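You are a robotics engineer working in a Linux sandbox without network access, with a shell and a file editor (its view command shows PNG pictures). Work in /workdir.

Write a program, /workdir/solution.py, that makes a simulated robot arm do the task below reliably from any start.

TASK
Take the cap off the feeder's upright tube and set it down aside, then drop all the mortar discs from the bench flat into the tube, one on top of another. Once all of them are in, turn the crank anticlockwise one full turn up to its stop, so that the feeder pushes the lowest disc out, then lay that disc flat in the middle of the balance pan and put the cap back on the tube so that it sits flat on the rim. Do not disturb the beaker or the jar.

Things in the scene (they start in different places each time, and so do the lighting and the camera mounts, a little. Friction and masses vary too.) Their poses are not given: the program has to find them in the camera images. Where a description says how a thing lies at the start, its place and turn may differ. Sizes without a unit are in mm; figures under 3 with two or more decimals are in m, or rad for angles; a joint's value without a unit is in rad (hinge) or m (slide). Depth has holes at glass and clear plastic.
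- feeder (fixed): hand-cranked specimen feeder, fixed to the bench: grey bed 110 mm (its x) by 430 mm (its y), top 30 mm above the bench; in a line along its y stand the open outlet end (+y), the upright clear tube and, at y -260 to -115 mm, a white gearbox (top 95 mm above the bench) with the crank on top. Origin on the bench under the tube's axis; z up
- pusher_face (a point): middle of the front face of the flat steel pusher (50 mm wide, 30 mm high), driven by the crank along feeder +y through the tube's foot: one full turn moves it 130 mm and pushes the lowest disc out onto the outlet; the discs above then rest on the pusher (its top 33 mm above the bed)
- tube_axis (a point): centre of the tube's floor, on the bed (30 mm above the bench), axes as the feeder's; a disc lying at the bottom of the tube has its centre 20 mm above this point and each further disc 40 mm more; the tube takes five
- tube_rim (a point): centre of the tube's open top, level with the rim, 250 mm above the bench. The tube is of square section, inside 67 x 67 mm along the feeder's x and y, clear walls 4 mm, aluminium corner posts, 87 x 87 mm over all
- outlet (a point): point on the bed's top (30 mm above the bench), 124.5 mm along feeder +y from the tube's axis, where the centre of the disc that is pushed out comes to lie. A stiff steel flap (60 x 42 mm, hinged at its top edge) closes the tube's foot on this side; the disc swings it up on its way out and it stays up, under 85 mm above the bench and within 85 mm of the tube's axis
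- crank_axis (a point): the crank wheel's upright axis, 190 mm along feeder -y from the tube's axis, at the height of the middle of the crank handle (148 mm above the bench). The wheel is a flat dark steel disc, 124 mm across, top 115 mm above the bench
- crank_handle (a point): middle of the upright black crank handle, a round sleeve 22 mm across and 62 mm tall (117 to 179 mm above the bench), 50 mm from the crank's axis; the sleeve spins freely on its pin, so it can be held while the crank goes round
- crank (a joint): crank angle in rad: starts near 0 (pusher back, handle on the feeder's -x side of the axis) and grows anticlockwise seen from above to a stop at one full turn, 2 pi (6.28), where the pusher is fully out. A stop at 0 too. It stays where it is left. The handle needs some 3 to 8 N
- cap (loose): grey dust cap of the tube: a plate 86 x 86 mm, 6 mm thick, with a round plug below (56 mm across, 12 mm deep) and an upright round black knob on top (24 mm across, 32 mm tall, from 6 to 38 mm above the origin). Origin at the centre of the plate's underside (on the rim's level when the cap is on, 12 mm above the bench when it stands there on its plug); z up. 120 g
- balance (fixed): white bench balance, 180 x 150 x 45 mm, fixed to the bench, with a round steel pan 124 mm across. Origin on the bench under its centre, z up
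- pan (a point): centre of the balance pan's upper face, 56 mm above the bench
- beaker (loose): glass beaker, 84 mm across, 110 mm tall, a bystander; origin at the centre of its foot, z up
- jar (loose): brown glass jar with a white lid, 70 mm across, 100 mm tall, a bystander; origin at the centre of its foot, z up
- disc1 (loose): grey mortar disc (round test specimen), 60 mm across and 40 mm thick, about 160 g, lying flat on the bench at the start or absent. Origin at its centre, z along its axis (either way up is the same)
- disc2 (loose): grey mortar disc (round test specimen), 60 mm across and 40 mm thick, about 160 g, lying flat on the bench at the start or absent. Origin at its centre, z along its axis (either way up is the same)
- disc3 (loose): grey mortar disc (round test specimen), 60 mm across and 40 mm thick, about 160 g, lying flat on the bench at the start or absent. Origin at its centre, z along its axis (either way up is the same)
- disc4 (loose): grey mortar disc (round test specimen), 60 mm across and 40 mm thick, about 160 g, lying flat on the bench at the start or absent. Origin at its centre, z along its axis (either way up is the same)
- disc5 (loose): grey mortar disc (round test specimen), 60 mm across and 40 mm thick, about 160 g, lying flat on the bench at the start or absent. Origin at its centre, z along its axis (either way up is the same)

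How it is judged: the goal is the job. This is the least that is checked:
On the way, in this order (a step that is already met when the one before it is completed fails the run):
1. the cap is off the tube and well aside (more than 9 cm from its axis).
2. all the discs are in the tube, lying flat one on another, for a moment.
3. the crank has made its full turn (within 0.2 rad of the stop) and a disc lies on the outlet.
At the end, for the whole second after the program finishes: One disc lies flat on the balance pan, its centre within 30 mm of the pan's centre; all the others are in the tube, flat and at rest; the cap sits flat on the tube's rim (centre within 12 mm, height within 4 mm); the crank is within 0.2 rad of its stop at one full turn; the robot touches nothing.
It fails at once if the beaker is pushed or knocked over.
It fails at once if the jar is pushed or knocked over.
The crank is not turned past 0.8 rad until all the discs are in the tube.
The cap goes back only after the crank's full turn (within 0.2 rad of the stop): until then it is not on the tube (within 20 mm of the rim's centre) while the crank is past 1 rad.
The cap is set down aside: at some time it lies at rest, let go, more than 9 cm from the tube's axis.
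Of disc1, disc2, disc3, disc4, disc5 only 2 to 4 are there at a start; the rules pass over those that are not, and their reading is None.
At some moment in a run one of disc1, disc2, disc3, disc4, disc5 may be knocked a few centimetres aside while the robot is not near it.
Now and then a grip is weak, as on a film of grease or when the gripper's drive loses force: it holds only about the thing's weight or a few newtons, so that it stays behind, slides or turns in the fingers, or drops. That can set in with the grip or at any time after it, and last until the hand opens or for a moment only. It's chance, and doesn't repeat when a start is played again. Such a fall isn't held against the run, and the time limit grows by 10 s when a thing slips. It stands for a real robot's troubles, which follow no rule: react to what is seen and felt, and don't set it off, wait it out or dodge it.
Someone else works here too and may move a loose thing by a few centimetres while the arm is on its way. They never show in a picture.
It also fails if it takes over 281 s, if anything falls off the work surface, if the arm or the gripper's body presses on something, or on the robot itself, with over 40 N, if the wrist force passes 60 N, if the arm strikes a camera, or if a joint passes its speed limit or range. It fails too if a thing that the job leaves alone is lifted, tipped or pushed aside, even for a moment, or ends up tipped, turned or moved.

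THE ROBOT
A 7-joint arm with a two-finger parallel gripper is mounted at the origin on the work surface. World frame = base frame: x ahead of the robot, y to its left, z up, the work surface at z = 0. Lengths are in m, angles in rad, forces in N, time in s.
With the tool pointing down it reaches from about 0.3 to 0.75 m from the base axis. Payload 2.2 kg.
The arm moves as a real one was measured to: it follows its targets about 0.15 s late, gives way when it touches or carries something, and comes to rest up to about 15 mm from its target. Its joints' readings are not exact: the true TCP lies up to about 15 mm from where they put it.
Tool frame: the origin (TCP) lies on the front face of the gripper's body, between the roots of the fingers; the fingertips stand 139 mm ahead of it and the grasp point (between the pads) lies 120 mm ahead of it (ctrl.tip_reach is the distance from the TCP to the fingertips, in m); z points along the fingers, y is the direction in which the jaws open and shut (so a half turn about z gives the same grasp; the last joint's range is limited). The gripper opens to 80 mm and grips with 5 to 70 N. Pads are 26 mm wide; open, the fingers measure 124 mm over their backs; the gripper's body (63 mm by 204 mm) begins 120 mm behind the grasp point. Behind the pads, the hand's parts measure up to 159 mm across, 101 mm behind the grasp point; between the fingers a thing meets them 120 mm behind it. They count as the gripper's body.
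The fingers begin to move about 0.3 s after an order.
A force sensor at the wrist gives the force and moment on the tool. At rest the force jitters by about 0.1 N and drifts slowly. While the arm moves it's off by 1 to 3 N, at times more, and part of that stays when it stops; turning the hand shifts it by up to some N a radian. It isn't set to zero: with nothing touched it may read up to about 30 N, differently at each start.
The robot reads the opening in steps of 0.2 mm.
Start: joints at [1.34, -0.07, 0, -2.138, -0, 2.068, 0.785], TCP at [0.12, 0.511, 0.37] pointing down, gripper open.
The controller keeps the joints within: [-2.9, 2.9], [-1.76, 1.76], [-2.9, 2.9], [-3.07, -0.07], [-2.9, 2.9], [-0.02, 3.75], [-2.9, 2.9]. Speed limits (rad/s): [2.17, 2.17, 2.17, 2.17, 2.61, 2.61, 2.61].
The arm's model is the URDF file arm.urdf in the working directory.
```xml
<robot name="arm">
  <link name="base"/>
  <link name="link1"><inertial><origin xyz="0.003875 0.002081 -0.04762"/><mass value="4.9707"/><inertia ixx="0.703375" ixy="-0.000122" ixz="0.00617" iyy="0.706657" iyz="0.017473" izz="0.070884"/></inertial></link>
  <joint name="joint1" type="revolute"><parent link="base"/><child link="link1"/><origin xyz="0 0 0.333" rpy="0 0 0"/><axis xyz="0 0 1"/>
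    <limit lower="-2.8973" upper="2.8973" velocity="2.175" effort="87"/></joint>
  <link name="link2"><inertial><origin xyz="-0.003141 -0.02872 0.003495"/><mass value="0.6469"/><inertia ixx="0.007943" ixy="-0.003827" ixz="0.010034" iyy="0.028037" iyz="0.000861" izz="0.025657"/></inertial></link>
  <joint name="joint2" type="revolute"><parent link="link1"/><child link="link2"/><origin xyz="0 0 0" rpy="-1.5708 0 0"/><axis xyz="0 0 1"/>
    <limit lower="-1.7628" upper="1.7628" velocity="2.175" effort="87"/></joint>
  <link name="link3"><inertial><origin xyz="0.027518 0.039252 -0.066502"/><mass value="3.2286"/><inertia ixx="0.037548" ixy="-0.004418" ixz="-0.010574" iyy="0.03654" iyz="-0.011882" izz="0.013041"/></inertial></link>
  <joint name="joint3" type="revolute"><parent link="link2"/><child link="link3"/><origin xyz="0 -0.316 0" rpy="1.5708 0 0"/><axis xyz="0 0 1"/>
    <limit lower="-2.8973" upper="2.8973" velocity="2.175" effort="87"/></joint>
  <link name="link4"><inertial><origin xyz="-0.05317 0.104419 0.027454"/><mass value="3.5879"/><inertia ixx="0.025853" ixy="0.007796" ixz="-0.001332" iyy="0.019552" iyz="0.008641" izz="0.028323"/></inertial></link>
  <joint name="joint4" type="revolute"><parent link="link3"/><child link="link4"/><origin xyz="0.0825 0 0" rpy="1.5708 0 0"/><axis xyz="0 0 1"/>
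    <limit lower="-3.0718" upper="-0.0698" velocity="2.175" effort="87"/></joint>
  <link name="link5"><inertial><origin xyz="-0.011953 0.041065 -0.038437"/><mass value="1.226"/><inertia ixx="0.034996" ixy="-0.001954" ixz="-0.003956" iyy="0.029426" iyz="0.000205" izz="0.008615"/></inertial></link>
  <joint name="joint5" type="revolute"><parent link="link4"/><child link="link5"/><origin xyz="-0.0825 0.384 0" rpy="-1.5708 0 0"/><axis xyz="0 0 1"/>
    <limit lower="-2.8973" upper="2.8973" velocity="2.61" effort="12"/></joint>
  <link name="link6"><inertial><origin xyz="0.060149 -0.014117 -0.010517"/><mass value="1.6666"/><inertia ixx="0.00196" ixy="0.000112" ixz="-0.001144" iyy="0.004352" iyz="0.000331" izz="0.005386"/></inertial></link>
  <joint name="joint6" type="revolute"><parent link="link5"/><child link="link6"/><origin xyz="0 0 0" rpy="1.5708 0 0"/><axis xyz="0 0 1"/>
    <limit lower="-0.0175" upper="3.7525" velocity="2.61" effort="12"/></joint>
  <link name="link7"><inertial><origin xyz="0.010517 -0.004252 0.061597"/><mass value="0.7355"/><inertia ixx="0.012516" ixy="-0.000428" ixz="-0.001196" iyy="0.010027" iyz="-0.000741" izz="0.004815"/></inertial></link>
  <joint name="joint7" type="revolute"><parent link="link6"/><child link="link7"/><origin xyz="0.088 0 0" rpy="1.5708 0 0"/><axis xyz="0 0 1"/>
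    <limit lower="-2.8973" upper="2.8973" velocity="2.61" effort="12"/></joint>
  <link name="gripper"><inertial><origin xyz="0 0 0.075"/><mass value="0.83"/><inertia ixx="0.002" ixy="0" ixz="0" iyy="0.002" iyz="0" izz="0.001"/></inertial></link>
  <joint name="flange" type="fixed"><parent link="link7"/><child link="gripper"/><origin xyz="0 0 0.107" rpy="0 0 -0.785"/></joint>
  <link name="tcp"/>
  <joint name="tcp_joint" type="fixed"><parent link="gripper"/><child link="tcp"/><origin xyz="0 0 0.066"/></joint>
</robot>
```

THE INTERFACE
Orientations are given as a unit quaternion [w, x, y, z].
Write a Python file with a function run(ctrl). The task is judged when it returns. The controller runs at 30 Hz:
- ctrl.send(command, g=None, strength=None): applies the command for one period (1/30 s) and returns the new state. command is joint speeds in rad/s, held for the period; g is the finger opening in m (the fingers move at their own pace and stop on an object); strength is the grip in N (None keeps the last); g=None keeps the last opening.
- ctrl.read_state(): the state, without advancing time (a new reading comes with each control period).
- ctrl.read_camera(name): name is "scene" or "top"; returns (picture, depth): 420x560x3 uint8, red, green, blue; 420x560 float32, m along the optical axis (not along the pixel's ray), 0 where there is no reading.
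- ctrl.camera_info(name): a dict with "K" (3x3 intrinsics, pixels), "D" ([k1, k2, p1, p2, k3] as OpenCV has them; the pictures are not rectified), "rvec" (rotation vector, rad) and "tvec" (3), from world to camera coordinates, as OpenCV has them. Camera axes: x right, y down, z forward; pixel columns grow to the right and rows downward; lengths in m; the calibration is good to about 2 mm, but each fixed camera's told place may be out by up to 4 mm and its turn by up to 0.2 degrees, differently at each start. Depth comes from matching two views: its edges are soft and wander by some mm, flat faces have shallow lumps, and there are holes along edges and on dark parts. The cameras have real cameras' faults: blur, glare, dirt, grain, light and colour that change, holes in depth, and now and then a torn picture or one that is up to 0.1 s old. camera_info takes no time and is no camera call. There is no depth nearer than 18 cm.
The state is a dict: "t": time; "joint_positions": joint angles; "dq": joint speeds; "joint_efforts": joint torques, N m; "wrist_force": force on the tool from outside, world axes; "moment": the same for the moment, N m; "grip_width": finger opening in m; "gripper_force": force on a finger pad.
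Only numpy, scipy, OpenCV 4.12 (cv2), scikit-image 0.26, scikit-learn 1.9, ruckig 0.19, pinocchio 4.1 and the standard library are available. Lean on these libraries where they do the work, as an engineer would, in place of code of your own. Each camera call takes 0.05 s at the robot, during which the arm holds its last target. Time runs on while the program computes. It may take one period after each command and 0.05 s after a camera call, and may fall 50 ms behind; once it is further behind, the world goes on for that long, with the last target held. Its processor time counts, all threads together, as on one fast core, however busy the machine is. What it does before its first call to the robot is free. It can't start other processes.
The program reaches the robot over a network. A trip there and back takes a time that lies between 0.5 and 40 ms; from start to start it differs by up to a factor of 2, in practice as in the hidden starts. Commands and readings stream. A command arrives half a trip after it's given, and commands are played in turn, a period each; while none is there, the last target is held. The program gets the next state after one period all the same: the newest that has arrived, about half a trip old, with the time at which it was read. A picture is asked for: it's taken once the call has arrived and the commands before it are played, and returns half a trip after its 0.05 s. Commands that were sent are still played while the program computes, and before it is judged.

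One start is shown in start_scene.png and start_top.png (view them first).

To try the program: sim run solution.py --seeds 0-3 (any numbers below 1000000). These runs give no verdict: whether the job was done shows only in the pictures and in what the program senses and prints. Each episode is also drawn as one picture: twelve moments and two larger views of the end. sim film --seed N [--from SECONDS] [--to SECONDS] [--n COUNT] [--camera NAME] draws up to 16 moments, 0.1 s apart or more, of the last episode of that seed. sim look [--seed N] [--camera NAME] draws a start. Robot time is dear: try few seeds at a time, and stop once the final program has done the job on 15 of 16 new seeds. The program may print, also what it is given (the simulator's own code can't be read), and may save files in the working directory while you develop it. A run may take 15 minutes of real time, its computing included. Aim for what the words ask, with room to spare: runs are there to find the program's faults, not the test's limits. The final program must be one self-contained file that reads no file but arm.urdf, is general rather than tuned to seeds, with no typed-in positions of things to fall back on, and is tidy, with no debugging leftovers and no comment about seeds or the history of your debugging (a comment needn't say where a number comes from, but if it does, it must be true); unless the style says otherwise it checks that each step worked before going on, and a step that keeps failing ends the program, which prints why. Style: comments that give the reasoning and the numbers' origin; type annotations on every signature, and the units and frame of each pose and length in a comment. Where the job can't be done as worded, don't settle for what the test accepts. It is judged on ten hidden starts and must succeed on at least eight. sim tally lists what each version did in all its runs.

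```bash
cd /workdir; ls -la; sim --help; nproc; python3 --version
```

View /workdir/start_scene.png

View /workdir/start_top.png

```text
total 528
drwxr-xr-x  3 agent agent   4096 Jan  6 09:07 .
drwxr-xr-x 23 root  root    4096 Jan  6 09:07 ..
-rw-r--r--  1 agent agent   3567 Jan  1  1970 arm.urdf
drwxr-xr-x  2 agent agent   4096 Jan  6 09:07 pics
-rw-r--r--  1 agent agent 291940 Jan  1  1970 start_scene.png
-rw-r--r--  1 agent agent 225558 Jan  1  1970 start_top.png
usage: sim [-h] {run,look,film,tally} ...

positional arguments:
  {run,look,film,tally}

options:
  -h, --help            show this help message and exit
4
Python 3.13.15
```

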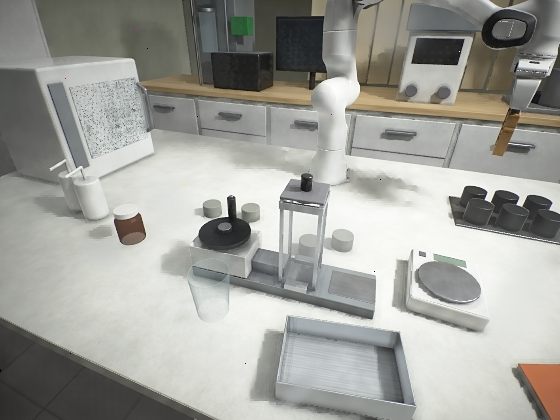

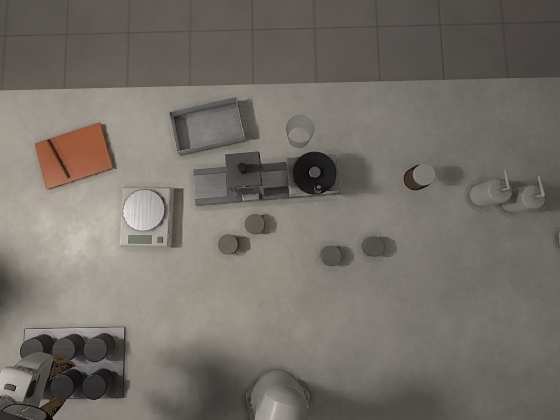

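```bash
cd /workdir; for c in run look film tally; do sim $c --help; done; ls pics; sim tally; for s in 1 2 3 4 5 6; do sim look --seed $s --camera top; done; ls pics
```

```text
usage: sim run [-h] [--seeds SEEDS] [--film] program

positional arguments:
  program

options:
  -h, --help     show this help message and exit
  --seeds SEEDS
  --film
usage: sim look [-h] [--seed SEED] [--camera CAMERA]

options:
  -h, --help       show this help message and exit
  --seed SEED
  --camera CAMERA
usage: sim film [-h] [--seed SEED] [--from START] [--to STOP] [--n N]
                [--camera CAMERA]

options:
  -h, --help       show this help message and exit
  --seed SEED
  --from START
  --to STOP
  --n N
  --camera CAMERA
usage: sim tally [-h] [program]

positional arguments:
  program

options:
  -h, --help  show this help message and exit
no runs yet
picture: /workdir/pics/look_1.png
picture: /workdir/pics/look_2.png
picture: /workdir/pics/look_3.png
picture: /workdir/pics/look_4.png
picture: /workdir/pics/look_5.png
picture: /workdir/pics/look_6.png
look_1.png
look_2.png
look_3.png
look_4.png
look_5.png
look_6.png
```

```bash
cd /workdir; python3 -c "
import cv2,numpy as np
im=[cv2.imread(f'pics/look_{i}.png') for i in range(1,7)]
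print(im[0].shape)
cv2.imwrite('m.png',np.vstack([np.hstack(im[:3]),np.hstack(im[3:])]))"; python3 -c "import matplotlib; print(matplotlib.__version__)"
```

View /workdir/m.png

```text
(420, 560, 3)
Traceback (most recent call last):
  File "<string>", line 1, in <module>
    import matplotlib; print(matplotlib.__version__)
    ^^^^^^^^^^^^^^^^^
ModuleNotFoundError: No module named 'matplotlib'
```

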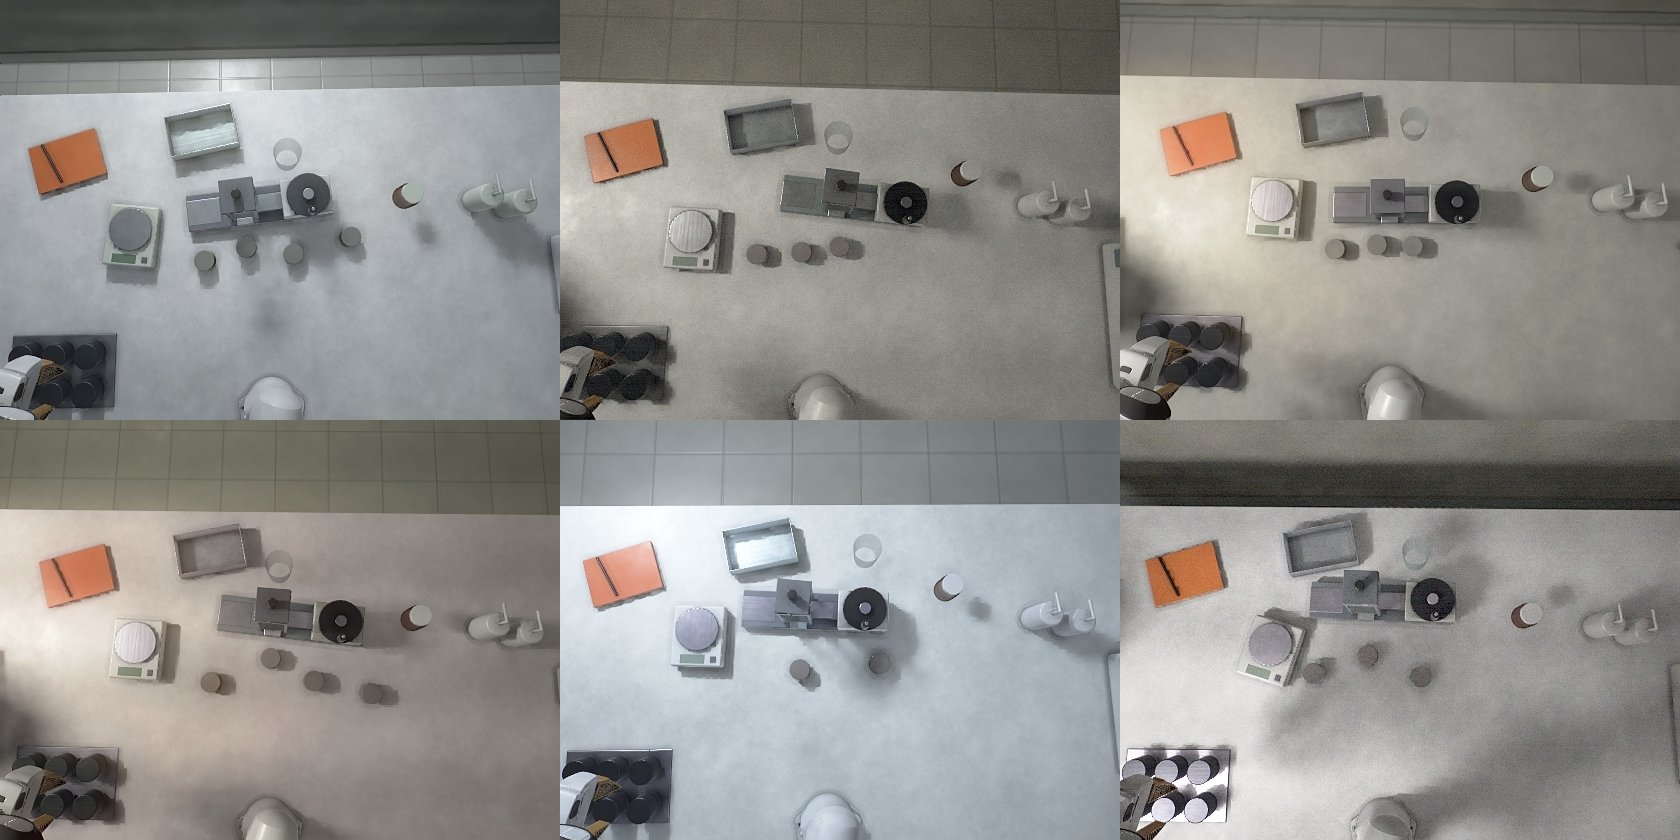

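```bash
cd /workdir; mkdir -p data; cat > grab.py <<'E'
import numpy as np, pickle, time, os
def run(ctrl):
    d={'info':{n:ctrl.camera_info(n) for n in('top','scene')},'top':[],'scene':[],'st':[]}
    for i in range(6):
        for n in ('top','scene'):
            d[n].append(ctrl.read_camera(n))
        d['st'].append(ctrl.send(np.zeros(7)))
    print(d['info'], d['st'][-1], ctrl.tip_reach, [a for a in dir(ctrl) if a[0]!='_'])
    k=len(os.listdir('data'))
    pickle.dump(d,open(f'data/g_{abs(hash(float(d["info"]["top"]["tvec"][0])))%100000}.pk','wb'))
E
time sim run grab.py --seeds 0-7; ls -lt data
```

```text
seed 0: ran (2.63 s)
  peaks (forces smoothed over 0.04 s; joint_speed as a share of its limit): {'wrist_N': 0.04, 'joint_speed': 0.0}
  printed:
    {'top': {'K': array([[429.485 ,   0.    , 276.805 ],
           [  0.    , 429.485 , 189.9875],
           [  0.    ,   0.    ,   1.    ]]), 'D': array([0., 0., 0., 0., 0.]), 'rvec': array([ 2.13526756, -2.14755814,  0.16979307]), 'tvec': array([-0.03070909,  0.60541631,  1.20847551])}, 'scene': {'K': array([[296.63375,   0.     , 276.90125],
           [  0.     , 295.8375 , 203.38375],
           [  0.     ,   0.     ,   1.     ]]), 'D': array([ 0.057, -0.05 ,  0.   ,  0.   ,  0.   ]), 'rvec': array([ 1.29397277,  2.03242184, -1.05866352]), 'tvec': array([ 0.2585445 , -0.16728429,  1.2264181 ])}} {'t': 1.2917, 'joint_positions': array([ 1.34002258e+00, -7.12422313e-02,  6.81724328e-06, -2.14039280e+00,
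           -3.01626610e-05,  2.06791601e+00,  7.85021411e-01]), 'dq': array([-0.00017835,  0.00078281,  0.00075445,  0.00042829,  0.0008709 ,
           -0.00021791, -0.00039852]), 'joint_efforts': array([  0.06137739, -28.05417121,  -0.10760102,  22.96384732,
             0.55112146,   2.50736822,  -0.04711654]), 'wrist_force': array([ 3.13709817,  5.68856917, -9.78229031]), 'moment': array([ 0.14315242, -0.19884621, -0.06688133]), 'gripper_force': 0.0, 'grip_width': 0.080411} 0.1393 ['PlanningError', 'camera_info', 'read_camera', 'read_state', 'send', 'tip_reach']
seed 1: ran (2.53 s)
  peaks (forces smoothed over 0.04 s; joint_speed as a share of its limit): {'wrist_N': 0.04, 'joint_speed': 0.0}
  printed:
    {'top': {'K': array([[429.485 ,   0.    , 276.805 ],
           [  0.    , 429.485 , 189.9875],
           [  0.    ,   0.    ,   1.    ]]), 'D': array([0., 0., 0., 0., 0.]), 'rvec': array([ 2.11348313, -2.15666239,  0.17472199]), 'tvec': array([-0.00926666,  0.60475135,  1.22813095])}, 'scene': {'K': array([[296.63375,   0.     , 276.90125],
           [  0.     , 295.8375 , 203.38375],
           [  0.     ,   0.     ,   1.     ]]), 'D': array([ 0.057, -0.05 ,  0.   ,  0.   ,  0.   ]), 'rvec': array([ 1.32274558,  1.9633378 , -1.06121791]), 'tvec': array([ 0.22153434, -0.16266729,  1.21604781])}} {'t': 1.2, 'joint_positions': array([ 1.34000724e+00, -7.12129374e-02, -4.22762604e-05, -2.14042496e+00,
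            2.95888400e-05,  2.06793810e+00,  7.84944354e-01]), 'dq': array([-6.20924291e-04, -1.55112467e-03,  4.82896162e-04,  3.57858701e-05,
           -7.02925570e-04,  8.80853129e-04, -9.50446019e-04]), 'joint_efforts': array([-5.53875561e-02, -2.80483009e+01, -3.99093793e-02,  2.29432274e+01,
            5.28105155e-01,  2.50653129e+00,  1.64707749e-02]), 'wrist_force': array([ 0.73587088, -5.6051275 , -2.51751617]), 'moment': array([-0.07369988,  0.00445365, -0.06613281]), 'gripper_force': 0.0, 'grip_width': 0.080411} 0.1393 ['PlanningError', 'camera_info', 'read_camera', 'read_state', 'send', 'tip_reach']
seed 2: ran (2.51 s)
  peaks (forces smoothed over 0.04 s; joint_speed as a share of its limit): {'wrist_N': 0.04, 'joint_speed': 0.0}
  printed:
    {'top': {'K': array([[429.485 ,   0.    , 276.805 ],
           [  0.    , 429.485 , 189.9875],
           [  0.    ,   0.    ,   1.    ]]), 'D': array([0., 0., 0., 0., 0.]), 'rvec': array([ 2.16890651, -2.13238441,  0.1996932 ]), 'tvec': array([-0.04527183,  0.60715884,  1.23240169])}, 'scene': {'K': array([[296.63375,   0.     , 276.90125],
           [  0.     , 295.8375 , 203.38375],
           [  0.     ,   0.     ,   1.     ]]), 'D': array([ 0.057, -0.05 ,  0.   ,  0.   ,  0.   ]), 'rvec': array([ 1.29874455,  2.02392327, -1.10404778]), 'tvec': array([ 0.28666368, -0.16840227,  1.23354983])}} {'t': 1.175, 'joint_positions': array([ 1.34001265e+00, -7.11959440e-02,  9.74016847e-06, -2.14042101e+00,
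            1.74385847e-05,  2.06787446e+00,  7.85016343e-01]), 'dq': array([-0.00110304,  0.00039984, -0.00071535,  0.00170615,  0.0002553 ,
           -0.00054404,  0.00069543]), 'joint_efforts': array([  0.04879905, -28.10777165,  -0.06068128,  22.97517659,
             0.52151716,   2.52207233,  -0.03095601]), 'wrist_force': array([-0.26729107, -2.17103893, -8.43088652]), 'moment': array([ 0.06457531,  0.1179062 , -0.03465011]), 'gripper_force': 0.0, 'grip_width': 0.080411} 0.1393 ['PlanningError', 'camera_info', 'read_camera', 'read_state', 'send', 'tip_reach']
seed 3: ran (2.52 s)
  peaks (forces smoothed over 0.04 s; joint_speed as a share of its limit): {'wrist_N': 0.04, 'joint_speed': 0.0}
  printed:
    {'top': {'K': array([[429.485 ,   0.    , 276.805 ],
           [  0.    , 429.485 , 189.9875],
           [  0.    ,   0.    ,   1.    ]]), 'D': array([0., 0., 0., 0., 0.]), 'rvec': array([ 2.17403981, -2.1253862 ,  0.12890803]), 'tvec': array([-0.01852852,  0.58422082,  1.25006041])}, 'scene': {'K': array([[296.63375,   0.     , 276.90125],
           [  0.     , 295.8375 , 203.38375],
           [  0.     ,   0.     ,   1.     ]]), 'D': array([ 0.057, -0.05 ,  0.   ,  0.   ,  0.   ]), 'rvec': array([ 1.30891508,  2.01260858, -1.07488337]), 'tvec': array([ 0.26975147, -0.17285484,  1.23308142])}} {'t': 1.1833, 'joint_positions': array([ 1.33997175e+00, -7.11975521e-02,  7.63039131e-06, -2.14041569e+00,
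            1.20989767e-05,  2.06791867e+00,  7.84993759e-01]), 'dq': array([-0.000181  , -0.0015107 , -0.00017597, -0.00074348,  0.00114642,
           -0.00013736, -0.00021848]), 'joint_efforts': array([ 1.97019090e-02, -2.80315341e+01, -7.38583782e-02,  2.29160161e+01,
            5.72852871e-01,  2.47358096e+00,  9.08182469e-03]), 'wrist_force': array([ 2.76538773, -0.04581044,  0.29747759]), 'moment': array([-0.00106699, -0.02537219, -0.01929921]), 'gripper_force': 0.0, 'grip_width': 0.080411} 0.1393 ['PlanningError', 'camera_info', 'read_camera', 'read_state', 'send', 'tip_reach']
seed 4: ran (2.63 s)
  peaks (forces smoothed over 0.04 s; joint_speed as a share of its limit): {'wrist_N': 0.04, 'joint_speed': 0.0}
  printed:
    {'top': {'K': array([[429.485 ,   0.    , 276.805 ],
           [  0.    , 429.485 , 189.9875],
           [  0.    ,   0.    ,   1.    ]]), 'D': array([0., 0., 0., 0., 0.]), 'rvec': array([ 2.14071526, -2.11502976,  0.16198544]), 'tvec': array([-0.02107397,  0.60802327,  1.23141306])}, 'scene': {'K': array([[296.63375,   0.     , 276.90125],
           [  0.     , 295.8375 , 203.38375],
           [  0.     ,   0.     ,   1.     ]]), 'D': array([ 0.057, -0.05 ,  0.   ,  0.   ,  0.   ]), 'rvec': array([ 1.30906743,  1.97337293, -1.09425066]), 'tvec': array([ 0.226273  , -0.14329189,  1.24731496])}} {'t': 1.2917, 'joint_positions': array([ 1.33998720e+00, -7.12233710e-02,  8.84455893e-06, -2.14045475e+00,
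            4.61628770e-05,  2.06789187e+00,  7.84976604e-01]), 'dq': array([-0.0008146 ,  0.00043507,  0.00123595, -0.00060878, -0.00056983,
           -0.00133186, -0.00064154]), 'joint_efforts': array([ -0.04247166, -28.03748082,  -0.06275205,  22.93681854,
             0.61127924,   2.43667528,   0.05219473]), 'wrist_force': array([-6.85754265, -0.62704188, -2.12715151]), 'moment': array([-0.0008232 ,  0.21744996, -0.08542082]), 'gripper_force': 0.0, 'grip_width': 0.080411} 0.1393 ['PlanningError', 'camera_info', 'read_camera', 'read_state', 'send', 'tip_reach']
seed 5: ran (2.63 s)
  peaks (forces smoothed over 0.04 s; joint_speed as a share of its limit): {'wrist_N': 0.04, 'joint_speed': 0.0}
  printed:
    {'top': {'K': array([[429.485 ,   0.    , 276.805 ],
           [  0.    , 429.485 , 189.9875],
           [  0.    ,   0.    ,   1.    ]]), 'D': array([0., 0., 0., 0., 0.]), 'rvec': array([ 2.1364333 , -2.16543872,  0.18205903]), 'tvec': array([-0.02410279,  0.59582011,  1.22584531])}, 'scene': {'K': array([[296.63375,   0.     , 276.90125],
           [  0.     , 295.8375 , 203.38375],
           [  0.     ,   0.     ,   1.     ]]), 'D': array([ 0.057, -0.05 ,  0.   ,  0.   ,  0.   ]), 'rvec': array([ 1.26637414,  2.02368237, -1.06890146]), 'tvec': array([ 0.27540754, -0.14936319,  1.22153948])}} {'t': 1.2917, 'joint_positions': array([ 1.34000834e+00, -7.12012593e-02,  3.46078736e-05, -2.14043295e+00,
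           -2.33558021e-05,  2.06789032e+00,  7.85038268e-01]), 'dq': array([ 0.00022788,  0.00062853, -0.00078   , -0.00107295,  0.00173244,
           -0.00104009,  0.0003942 ]), 'joint_efforts': array([-8.88172581e-02, -2.81025467e+01, -1.26616989e-02,  2.29767714e+01,
            5.54851810e-01,  2.40838639e+00, -6.22561262e-02]), 'wrist_force': array([ 1.26424767, -6.94409059, -1.35723119]), 'moment': array([-0.391388  , -0.1251448 ,  0.30034586]), 'gripper_force': 0.0, 'grip_width': 0.080411} 0.1393 ['PlanningError', 'camera_info', 'read_camera', 'read_state', 'send', 'tip_reach']
seed 6: ran (2.63 s)
  peaks (forces smoothed over 0.04 s; joint_speed as a share of its limit): {'wrist_N': 0.04, 'joint_speed': 0.0}
  printed:
    {'top': {'K': array([[429.485 ,   0.    , 276.805 ],
           [  0.    , 429.485 , 189.9875],
           [  0.    ,   0.    ,   1.    ]]), 'D': array([0., 0., 0., 0., 0.]), 'rvec': array([ 2.1629891 , -2.1371355 ,  0.15089208]), 'tvec': array([-0.04272388,  0.60789904,  1.2304739 ])}, 'scene': {'K': array([[296.63375,   0.     , 276.90125],
           [  0.     , 295.8375 , 203.38375],
           [  0.     ,   0.     ,   1.     ]]), 'D': array([ 0.057, -0.05 ,  0.   ,  0.   ,  0.   ]), 'rvec': array([ 1.32053743,  2.00129571, -1.05565754]), 'tvec': array([ 0.23541899, -0.16856955,  1.22737394])}} {'t': 1.2917, 'joint_positions': array([ 1.34001293e+00, -7.12135993e-02, -3.12334019e-05, -2.14042153e+00,
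            2.16206868e-05,  2.06792842e+00,  7.85027863e-01]), 'dq': array([-6.01110479e-05,  1.33737451e-03,  5.07555533e-04,  1.49087350e-03,
           -3.35625593e-04,  2.95021513e-04, -7.17865318e-04]), 'joint_efforts': array([ -0.03083024, -28.07181755,  -0.10502491,  22.95681616,
             0.47903445,   2.45984361,   0.04318795]), 'wrist_force': array([-2.96649293,  7.71988839,  0.92449302]), 'moment': array([0.2013339 , 0.07386142, 0.0744485 ]), 'gripper_force': 0.0, 'grip_width': 0.080411} 0.1393 ['PlanningError', 'camera_info', 'read_camera', 'read_state', 'send', 'tip_reach']
seed 7: ran (2.63 s)
  peaks (forces smoothed over 0.04 s; joint_speed as a share of its limit): {'wrist_N': 0.04, 'joint_speed': 0.0}
  printed:
    {'top': {'K': array([[429.485 ,   0.    , 276.805 ],
           [  0.    , 429.485 , 189.9875],
           [  0.    ,   0.    ,   1.    ]]), 'D': array([0., 0., 0., 0., 0.]), 'rvec': array([ 2.15692758, -2.09814449,  0.16229454]), 'tvec': array([-0.02458592,  0.60126456,  1.21132297])}, 'scene': {'K': array([[296.63375,   0.     , 276.90125],
           [  0.     , 295.8375 , 203.38375],
           [  0.     ,   0.     ,   1.     ]]), 'D': array([ 0.057, -0.05 ,  0.   ,  0.   ,  0.   ]), 'rvec': array([ 1.3118219 ,  1.99511674, -1.10621463]), 'tvec': array([ 0.27354886, -0.15952143,  1.1992081 ])}} {'t': 1.2917, 'joint_positions': array([ 1.34002066e+00, -7.12352492e-02,  6.71251250e-06, -2.14043120e+00,
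            2.30487467e-05,  2.06791428e+00,  7.84999103e-01]), 'dq': array([-0.00107219,  0.00101013, -0.00045384,  0.00218026,  0.00100303,
           -0.00073144, -0.00082204]), 'joint_efforts': array([-4.78478889e-02, -2.80138881e+01, -5.43542635e-02,  2.29144454e+01,
            5.31204331e-01,  2.47589318e+00,  2.25949257e-02]), 'wrist_force': array([ 1.62810232, -5.31454521,  0.56910916]), 'moment': array([-0.11409548, -0.03564529,  0.02434642]), 'gripper_force': 0.0, 'grip_width': 0.080411} 0.1393 ['PlanningError', 'camera_info', 'read_camera', 'read_state', 'send', 'tip_reach']
seed 0 drawn, picture: /workdir/pics/film_8_0.png
seed 1 drawn, picture: /workdir/pics/film_8_1.png
seed 2 drawn, picture: /workdir/pics/film_8_2.png
seed 3 drawn, picture: /workdir/pics/film_8_3.png
seed 4 drawn, picture: /workdir/pics/film_8_4.png
seed 5 drawn, picture: /workdir/pics/film_8_5.png
seed 6 drawn, picture: /workdir/pics/film_8_6.png
seed 7 drawn, picture: /workdir/pics/film_8_7.png
8 run
total 154400
-rw-r--r-- 1 agent agent 19761424 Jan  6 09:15 g_39680.pk
-rw-r--r-- 1 agent agent 19761424 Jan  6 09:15 g_1552.pk
-rw-r--r-- 1 agent agent 19761424 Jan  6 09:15 g_84800.pk
-rw-r--r-- 1 agent agent 19761424 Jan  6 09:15 g_98112.pk
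-rw-r--r-- 1 agent agent 19761424 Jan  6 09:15 g_83312.pk
-rw-r--r-- 1 agent agent 19761424 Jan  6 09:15 g_63992.pk
-rw-r--r-- 1 agent agent 19761424 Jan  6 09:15 g_89304.pk
-rw-r--r-- 1 agent agent 19761424 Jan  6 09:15 g_13216.pk

real	0m21.726s
user	0m0.021s
sys	0m0.008s
```

```bash
cd /workdir; i=0; for f in $(ls -tr data); do mv data/$f data/s$i.pk; i=$((i+1)); done
cat > vis.py <<'E'
import numpy as np, cv2, pickle
def cloud(info,depth):
    K,D=info['K'],info['D'];R=cv2.Rodrigues(info['rvec'])[0];C=-R.T@info['tvec']
    u,v=np.meshgrid(np.arange(560),np.arange(420))
    n=cv2.undistortPoints(np.stack([u,v],-1).reshape(-1,1,2).astype(np.float64),K,D).reshape(420,560,2)
    r=np.dstack([n,np.ones((420,560))])@R
    P=C+r*depth[...,None];P[depth<=0]=np.nan
    return P,C
def col(z,lo,hi):
    a=cv2.applyColorMap(np.uint8(np.clip(np.nan_to_num((z-lo)/(hi-lo)),0,1)*255),cv2.COLORMAP_TURBO);a[np.isnan(z)]=0;return a
def up(a,k): return cv2.resize(a,None,fx=k,fy=k,interpolation=cv2.INTER_NEAREST)
E
python3 -c "
from vis import *
for s in range(8):
  d=pickle.load(open(f'data/s{s}.pk','rb'));print(s,d['info']['top']['tvec'],[cloud(d['info'][n],d[n][0][1])[1].round(3) for n in ('top','scene')])
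d=pickle.load(open('data/s0.pk','rb'))
rows=[]
for n,(a,b,c,e) in (('top',(110,280,100,400)),('scene',(160,330,180,480))):
  P,C=cloud(d['info'][n],d[n][0][1])
  rows.append(np.hstack([up(d[n][0][0][a:b,c:e,::-1],3),up(col(P[a:b,c:e,2],-.02,.3),3)]))
cv2.imwrite('m.png',np.vstack(rows))
"
```

View /workdir/m.png

View /workdir/pics/film_8_0.png

```text
0 [-0.04527183  0.60715884  1.23240169] [array([ 0.405, -0.003,  1.314]), array([1.131, 0.23 , 0.547])]
1 [-0.01852852  0.58422082  1.25006041] [array([ 0.418, -0.02 ,  1.315]), array([1.13 , 0.214, 0.548])]
2 [-0.00926666  0.60475135  1.22813095] [array([ 0.395, -0.021,  1.31 ]), array([1.113, 0.203, 0.523])]
3 [-0.03070909  0.60541631  1.20847551] [array([ 0.41 , -0.031,  1.288]), array([1.111, 0.225, 0.56 ])]
4 [-0.02107397  0.60802327  1.23141306] [array([ 0.396, -0.034,  1.315]), array([1.128, 0.24 , 0.546])]
5 [-0.04272388  0.60789904  1.2304739 ] [array([ 0.432, -0.035,  1.303]), array([1.112, 0.218, 0.552])]
6 [-0.02410279  0.59582011  1.22584531] [array([ 0.404, -0.008,  1.302]), array([1.117, 0.212, 0.546])]
7 [-0.02458592  0.60126456  1.21132297] [array([ 0.393, -0.029,  1.294]), array([1.106, 0.207, 0.522])]
```

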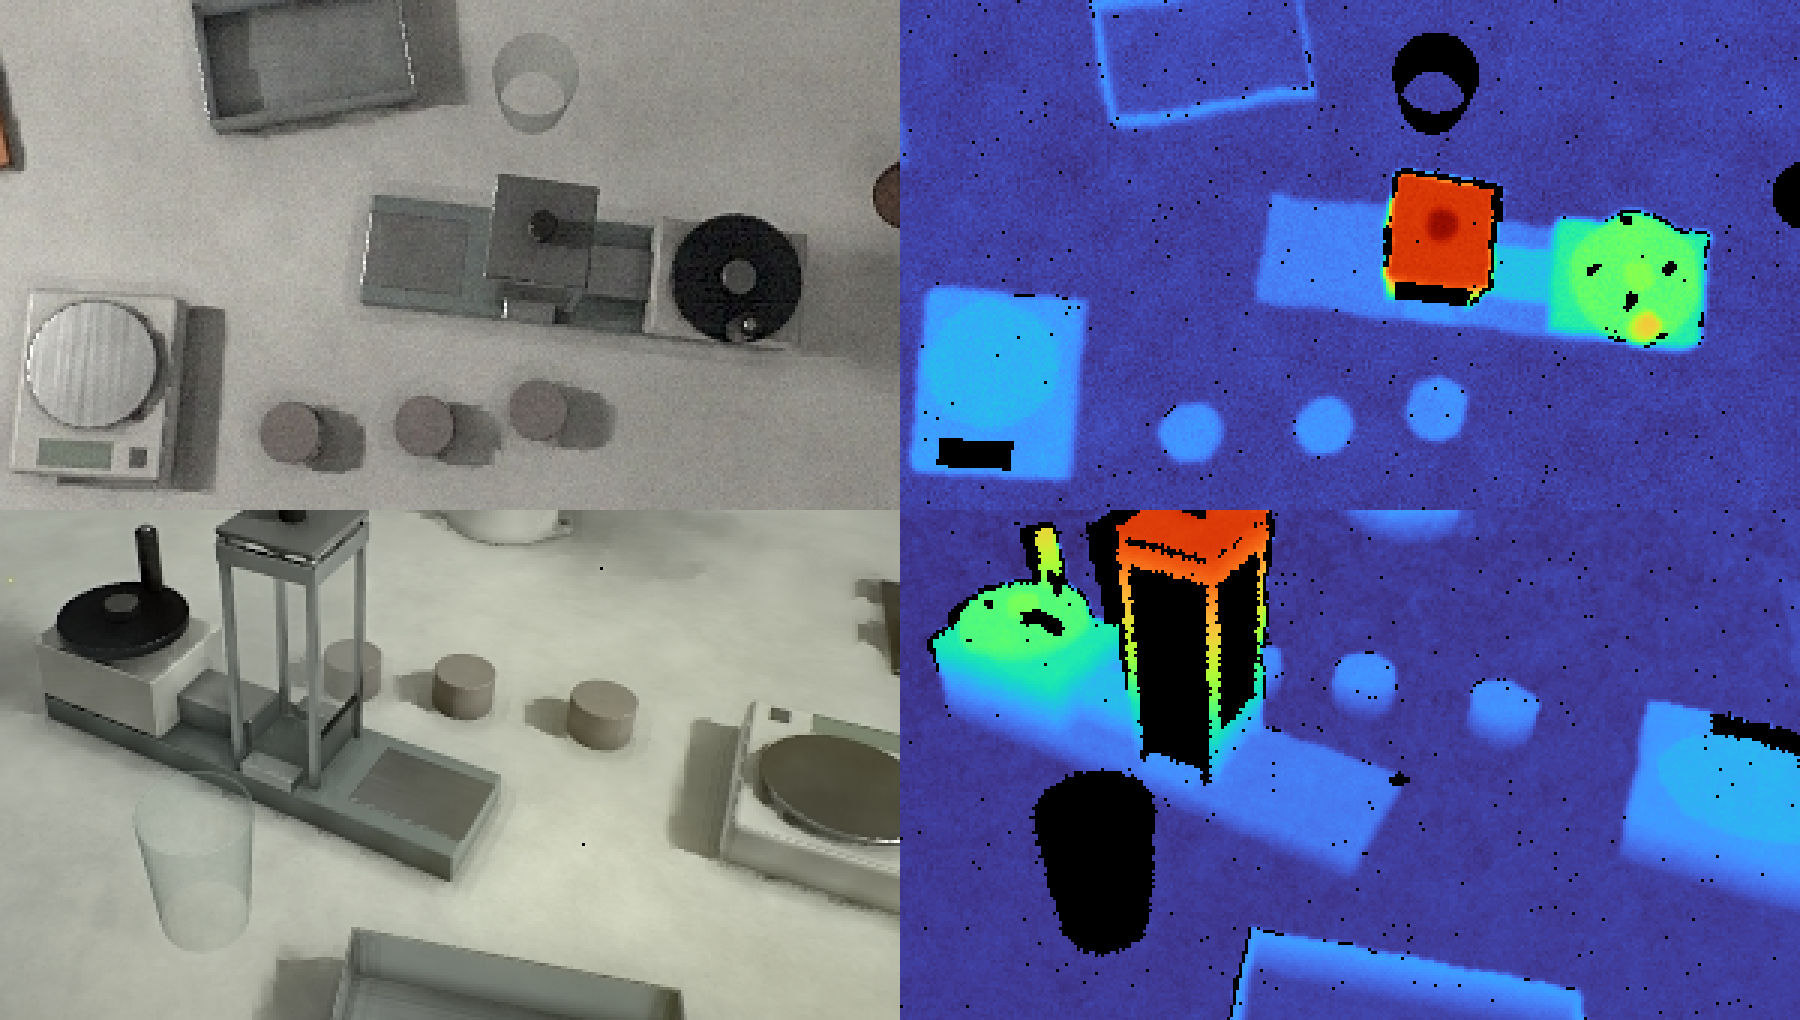

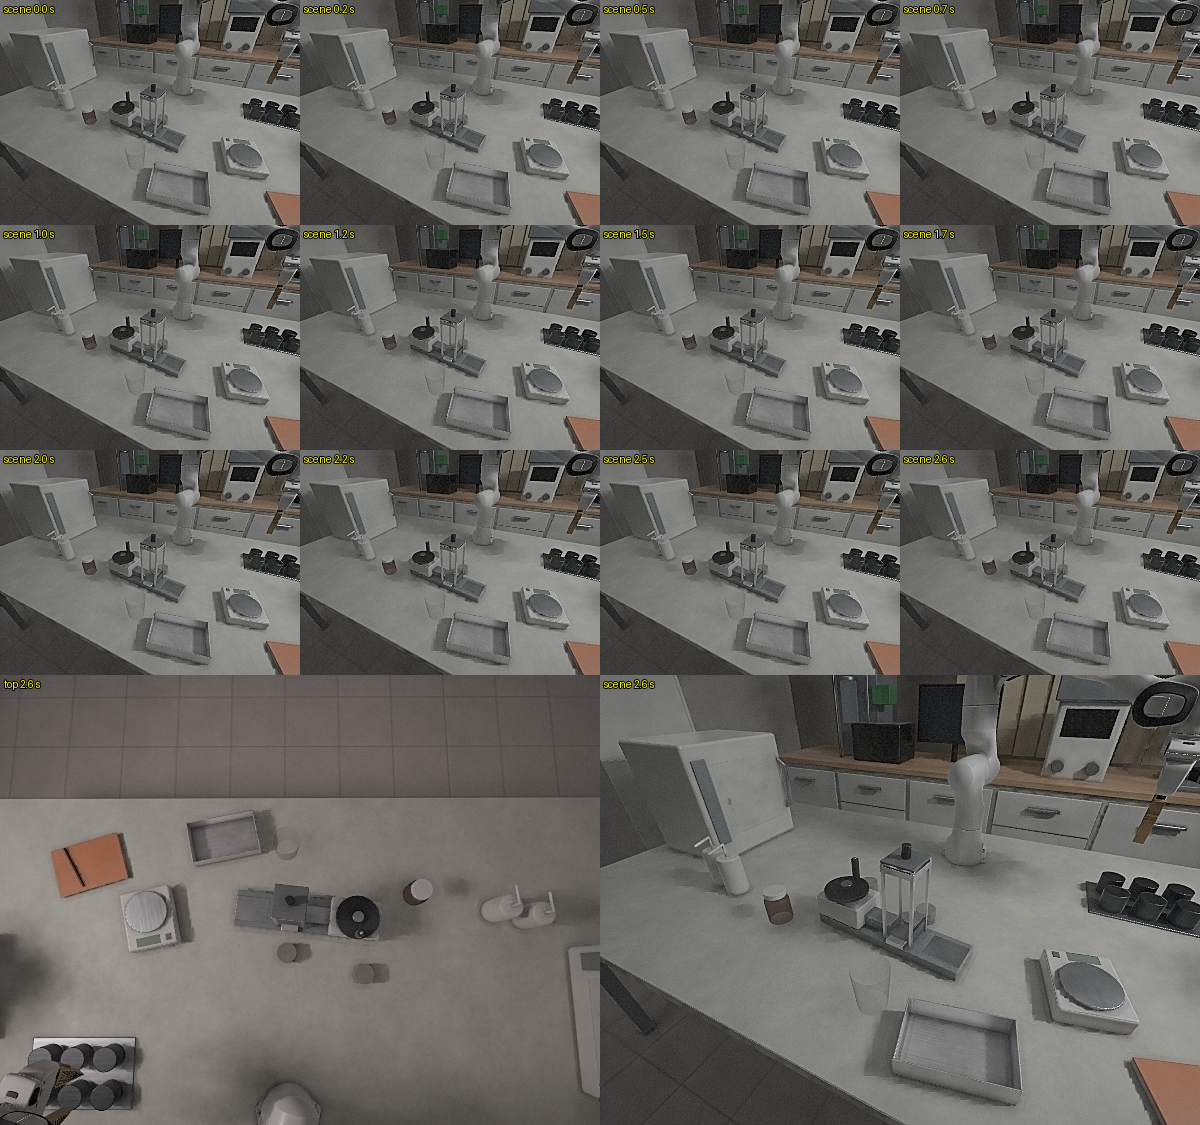

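```bash
cd /workdir; cat > exp1.py <<'E'
import numpy as np, pickle, pinocchio as pin
M=pin.buildModelFromUrdf('arm.urdf');Dd=M.createData();F=M.getFrameId('tcp')
Q0=np.array([1.34,-0.07,0,-2.138,0,2.068,0.785])
def fk(q):
    pin.framesForwardKinematics(M,Dd,q);T=Dd.oMf[F];return T.translation+T.rotation[:,2]*0.1393,T.rotation.copy()
def Rz(y): c,s=np.cos(y),np.sin(y);return np.array([[c,s,0],[s,-c,0],[0,0,-1.]])
def ik(p,y,q):
    q=q.copy();R=Rz(y)
    for _ in range(6):
        J=pin.computeFrameJacobian(M,Dd,q,F,pin.LOCAL_WORLD_ALIGNED);pin.framesForwardKinematics(M,Dd,q);T=Dd.oMf[F]
        e=np.r_[p-R[:,2]*0.1393-T.translation,pin.log3(R@T.rotation.T)]
        i=[0,1,3,4,5,6];q[i]+=np.linalg.solve(J[:,i],e)
    return q
def run(ctrl):
    d={'info':{n:ctrl.camera_info(n) for n in('top','scene')},'shots':[],'log':[]}
    S={'q':Q0.copy(),'p':fk(Q0)[0],'y':1.34,'g':0.08}
    def step(q):
        s=ctrl.send((q-S['q'])*30,g=S['g']);S['q']=q;d['log'].append((q,s));return s
    def move(p,y,T):
        p=np.array(p);p0,y0=S['p'],S['y'];n=int(T*30)
        for k in range(1,n+1):
            u=k/n;u=u**3*(10-15*u+6*u*u);step(ik(p0+(p-p0)*u,y0+(y-y0)*u,S['q']))
        S['p'],S['y']=p,y
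        for k in range(30): s=step(S['q'])
        pp,R=fk(s['joint_positions'])
        print(round(s['t'],1),p,y,'err',((pp-p)*1e3).round(1),'dq',((s['joint_positions']-S['q'])*1e3).round(1),'F',s['wrist_force'].round(1),s['moment'].round(2))
    def shot():
        d['shots'].append({'st':ctrl.read_state(),'top':[ctrl.read_camera('top') for _ in range(2)],'scene':[ctrl.read_camera('scene') for _ in range(3)]})
    shot()
    move([.25,.45,.36],1.,1.2)
    move([.55,.05,.33],0,2.2);shot()
    move([.553,.05,.33],0,.5)
    move([.556,.05,.33],0,.5)
    move([.55,.05,.33],0,.5)
    move([.55,.053,.33],0,.5)
    move([.55,.056,.33],0,.5)
    move([.55,.05,.33],0,.5)
    S['g']=0.0
    move([.55,.05,.33],0,.5);shot()
    move([.55,.05,.33],1.3,1.5);shot()
    move([.55,-.15,.33],0,1.5);shot()
    move([.55,.25,.33],0,1.5);shot()
    move([.38,.2,.33],0,1.5);shot()
    move([.38,.2,.08],0,1.5);shot()
    S['g']=0.08
    move([.38,.2,.08],0,.5);shot()
    move([.36,-.1,.08],0,1.5);shot()
    pickle.dump(d,open(f'data/e1_{int(d["info"]["top"]["tvec"][2]*1e5)}.pk','wb'))
E
time sim run exp1.py --seeds 2-3; ls data
```

```text
seed 2: stopped at 36.48 s: the program stopped with an error, or used up its computing time (36.48 s)
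  peaks (forces smoothed over 0.04 s; joint_speed as a share of its limit): {'wrist_N': 2.02, 'joint_speed': 0.6}; upsets: ['disc3 was moved 19 mm at 34.2 s']
  printed:
    Traceback (most recent call last):
      File "/workdir/exp1.py", line 48, in run
        pickle.dump(d,open(f'data/e1_{int(d["info"]["top"]["tvec"][2]*1e5)}.pk','wb'))
        ~~~~~~~~~~~^^^^^^^^^^^^^^^^^^^^^^^^^^^^^^^^^^^^^^^^^^^^^^^^^^^^^^^^^^^^^^^^^^^
    OSError: [Errno 27] File too large
    2.6 [0.25 0.45 0.36] 1.0 err [ 0.8 -0.  -2. ] dq [ 14.1 -17.6 -15.6 -28.4   0.   30.  -16.2] F [-0.3 -2.3 -8.5] [ 0.06  0.14 -0.03]
    5.8 [0.55 0.05 0.33] 0 err [-3.2 -0.5 -1.9] dq [ 18.9 -13.1 -19.3 -20.9  -0.   11.1 -15.6] F [-0.8 -2.4 -8.4] [ 0.18  0.03 -0.01]
    7.7 [0.553 0.05  0.33 ] 0 err [-3.6 -0.5 -1.7] dq [ 18.9 -15.5 -19.3 -23.8  -0.   12.8 -15.2] F [-0.8 -2.2 -8.4] [ 0.2   0.04 -0.01]
    9.2 [0.556 0.05  0.33 ] 0 err [-3.2 -0.5 -1.8] dq [ 18.9 -15.6 -19.3 -24.4   0.   14.6 -14.6] F [-0.7 -2.5 -8.5] [ 0.2   0.04 -0.  ]
    10.7 [0.55 0.05 0.33] 0 err [ 2.8 -0.2 -1.8] dq [ 17.9   3.1 -18.7  -2.2  -0.   11.1 -15.6] F [-0.6 -2.4 -8.5] [ 0.19  0.03 -0.01]
    12.2 [0.55  0.053 0.33 ] 0 err [ 2.5 -0.5 -1.8] dq [ 12.5   2.2 -13.8  -3.3  -0.   11.2 -16.1] F [-0.7 -2.5 -8.3] [ 0.2   0.04 -0.01]
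    13.7 [0.55  0.056 0.33 ] 0 err [ 2.3 -1.  -1.8] dq [  7.1   1.3  -9.4  -4.3   0.   11.4 -16.7] F [-0.8 -2.6 -8.4] [ 0.19  0.04 -0.01]
    15.2 [0.55 0.05 0.33] 0 err [ 2.7  0.4 -1.8] dq [ 9.7  3.  -9.4 -2.2 -0.  11.1 -5.9] F [-0.6 -2.1 -8.5] [ 0.19  0.04 -0.01]
    16.7 [0.55 0.05 0.33] 0 err [ 2.7  0.4 -1.7] dq [ 9.7  3.  -9.4 -2.2 -0.  11.1 -5.9] F [-0.7 -2.1 -8.4] [ 0.19  0.03 -0.02]
    19.6 [0.55 0.05 0.33] 1.3 err [ 2.7  0.4 -1.8] dq [ 9.7  3.1 -9.3 -2.2 -0.1 11.1 14.5] F [-0.3 -1.9 -8.5] [ 0.01  0.16 -0.02]
    22.5 [ 0.55 -0.15  0.33] 0 err [-1.4  0.1 -1.9] dq [ 15.6 -15.7 -16.  -26.6   0.   22.6 -15.8] F [-0.6 -2.7 -8.4] [ 0.18  0.06 -0.  ]
    25.4 [0.55 0.25 0.33] 0 err [ 0.5 -1.  -2. ] dq [-18.7 -16.8  16.9 -30.9   0.   30.2 -16.2] F [-0.7 -2.6 -8.5] [ 0.18  0.05 -0.01]
    28.3 [0.38 0.2  0.33] 0 err [-2.5 -4.3 -1. ] dq [-21.4  14.3  16.7  16.   -0.  -29.9 -18.7] F [-0.6 -2.5 -8.2] [ 0.24 -0.04 -0.01]
    31.2 [0.38 0.2  0.08] 0 err [-3.8 -4.6 -0.4] dq [-20.8   0.1  16.6   4.9  -0.  -26.5 -17.7] F [-0.8 -2.5 -8.4] [ 0.25 -0.   -0.01]
    33.1 [0.38 0.2  0.08] 0 err [-3.8 -4.6 -0.4] dq [-20.9   0.1  16.6   4.9   0.  -26.5 -17.7] F [-0.8 -2.5 -8.5] [ 0.25  0.01 -0.02]
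    36.0 [ 0.36 -0.1   0.08] 0 err [-5.2  3.6 -1. ] dq [ 18.7  -2.7 -16.5  -0.9   0.  -19.6  14.9] F [-0.6 -2.6 -8.6] [ 0.21  0.   -0.01]
seed 3: stopped at 36.55 s: the program stopped with an error, or used up its computing time (36.55 s)
  peaks (forces smoothed over 0.04 s; joint_speed as a share of its limit): {'wrist_N': 2.01, 'joint_speed': 0.6}; upsets: ['disc3 was moved 25 mm at 29.8 s', 'disc5 knocked at 34.8 s']
  printed:
    Traceback (most recent call last):
      File "/workdir/exp1.py", line 48, in run
        pickle.dump(d,open(f'data/e1_{int(d["info"]["top"]["tvec"][2]*1e5)}.pk','wb'))
        ~~~~~~~~~~~^^^^^^^^^^^^^^^^^^^^^^^^^^^^^^^^^^^^^^^^^^^^^^^^^^^^^^^^^^^^^^^^^^^
    OSError: [Errno 27] File too large
    2.6 [0.25 0.45 0.36] 1.0 err [ 0.8  0.  -2. ] dq [ 14.1 -17.5 -15.5 -28.4   0.   30.  -16.2] F [ 2.8 -0.3 -0.2] [-0.05 -0.   -0.02]
    5.8 [0.55 0.05 0.33] 0 err [-3.2 -0.6 -1.9] dq [ 18.8 -13.  -19.3 -21.   -0.   11.1 -15.6] F [ 3.  -0.4 -0.1] [0.03 0.01 0.01]
    7.7 [0.553 0.05  0.33 ] 0 err [-3.6 -0.5 -1.8] dq [ 18.9 -15.5 -19.3 -23.8  -0.   12.8 -15.1] F [ 2.5 -0.7  0.1] [ 0.03  0.   -0.01]
    9.2 [0.556 0.05  0.33 ] 0 err [-3.2 -0.5 -1.7] dq [ 18.9 -15.7 -19.3 -24.4  -0.   14.6 -14.6] F [ 2.6 -0.4 -0.1] [0.03 0.03 0.  ]
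    10.7 [0.55 0.05 0.33] 0 err [ 2.8 -0.2 -1.8] dq [ 17.9   3.  -18.7  -2.2  -0.   11.1 -15.6] F [ 2.7 -0.5 -0.1] [ 0.03  0.02 -0.  ]
    12.2 [0.55  0.053 0.33 ] 0 err [ 2.5 -0.5 -1.8] dq [ 12.5   2.2 -13.8  -3.3   0.   11.2 -16.1] F [ 2.6 -0.5 -0.2] [ 0.05  0.02 -0.  ]
    13.7 [0.55  0.056 0.33 ] 0 err [ 2.3 -1.  -1.8] dq [  7.1   1.2  -9.4  -4.4   0.   11.4 -16.7] F [ 2.6 -0.4 -0. ] [ 0.03  0.03 -0.  ]
    15.2 [0.55 0.05 0.33] 0 err [ 2.7  0.4 -1.8] dq [ 9.7  3.  -9.4 -2.2 -0.  11.1 -5.9] F [ 2.6 -0.5  0. ] [ 0.05  0.01 -0.  ]
    16.7 [0.55 0.05 0.33] 0 err [ 2.7  0.4 -1.8] dq [ 9.7  3.1 -9.4 -2.2  0.  11.1 -5.9] F [ 2.7 -0.5  0. ] [0.03 0.01 0.  ]
    19.6 [0.55 0.05 0.33] 1.3 err [ 2.7  0.4 -1.8] dq [ 9.7  3.  -9.3 -2.3 -0.  11.  14.5] F [ 2.8 -0.1  0.1] [-0.05  0.   -0.01]
    22.5 [ 0.55 -0.15  0.33] 0 err [-1.4  0.2 -1.9] dq [ 15.6 -15.7 -16.  -26.6  -0.   22.5 -15.7] F [ 2.8 -0.3  0.3] [0.05 0.04 0.  ]
    25.5 [0.55 0.25 0.33] 0 err [ 0.5 -1.  -2.1] dq [-18.7 -16.8  16.9 -30.9  -0.   30.3 -16.2] F [ 2.7 -0.2 -0. ] [0.03 0.02 0.01]
    28.4 [0.38 0.2  0.33] 0 err [-2.5 -4.3 -1. ] dq [-21.4  14.3  16.7  16.   -0.  -29.8 -18.7] F [ 2.8 -0.7  0. ] [ 0.1  -0.05  0.02]
    31.3 [0.38 0.2  0.08] 0 err [-3.9 -4.6 -0.5] dq [-20.9   0.1  16.6   4.8  -0.  -26.5 -17.7] F [ 2.7 -0.4  0.1] [ 0.09 -0.03 -0.01]
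    33.2 [0.38 0.2  0.08] 0 err [-3.9 -4.6 -0.5] dq [-20.9   0.1  16.6   4.8  -0.  -26.5 -17.7] F [ 2.7 -0.4  0. ] [ 0.1  -0.04  0.01]
    36.1 [ 0.36 -0.1   0.08] 0 err [-5.2  3.6 -1. ] dq [ 18.6  -2.8 -16.5  -0.9   0.  -19.6  14.9] F [ 2.8 -0.4  0.3] [ 0.04 -0.01  0.01]
seed 2 drawn, picture: /workdir/pics/film_10_2.png
seed 3 drawn, picture: /workdir/pics/film_10_3.png
2 run
e1_123240.pk
e1_125006.pk
s0.pk
s1.pk
s2.pk
s3.pk
s4.pk
s5.pk
s6.pk
s7.pk

real	0m37.146s
user	0m0.028s
sys	0m0.005s
```

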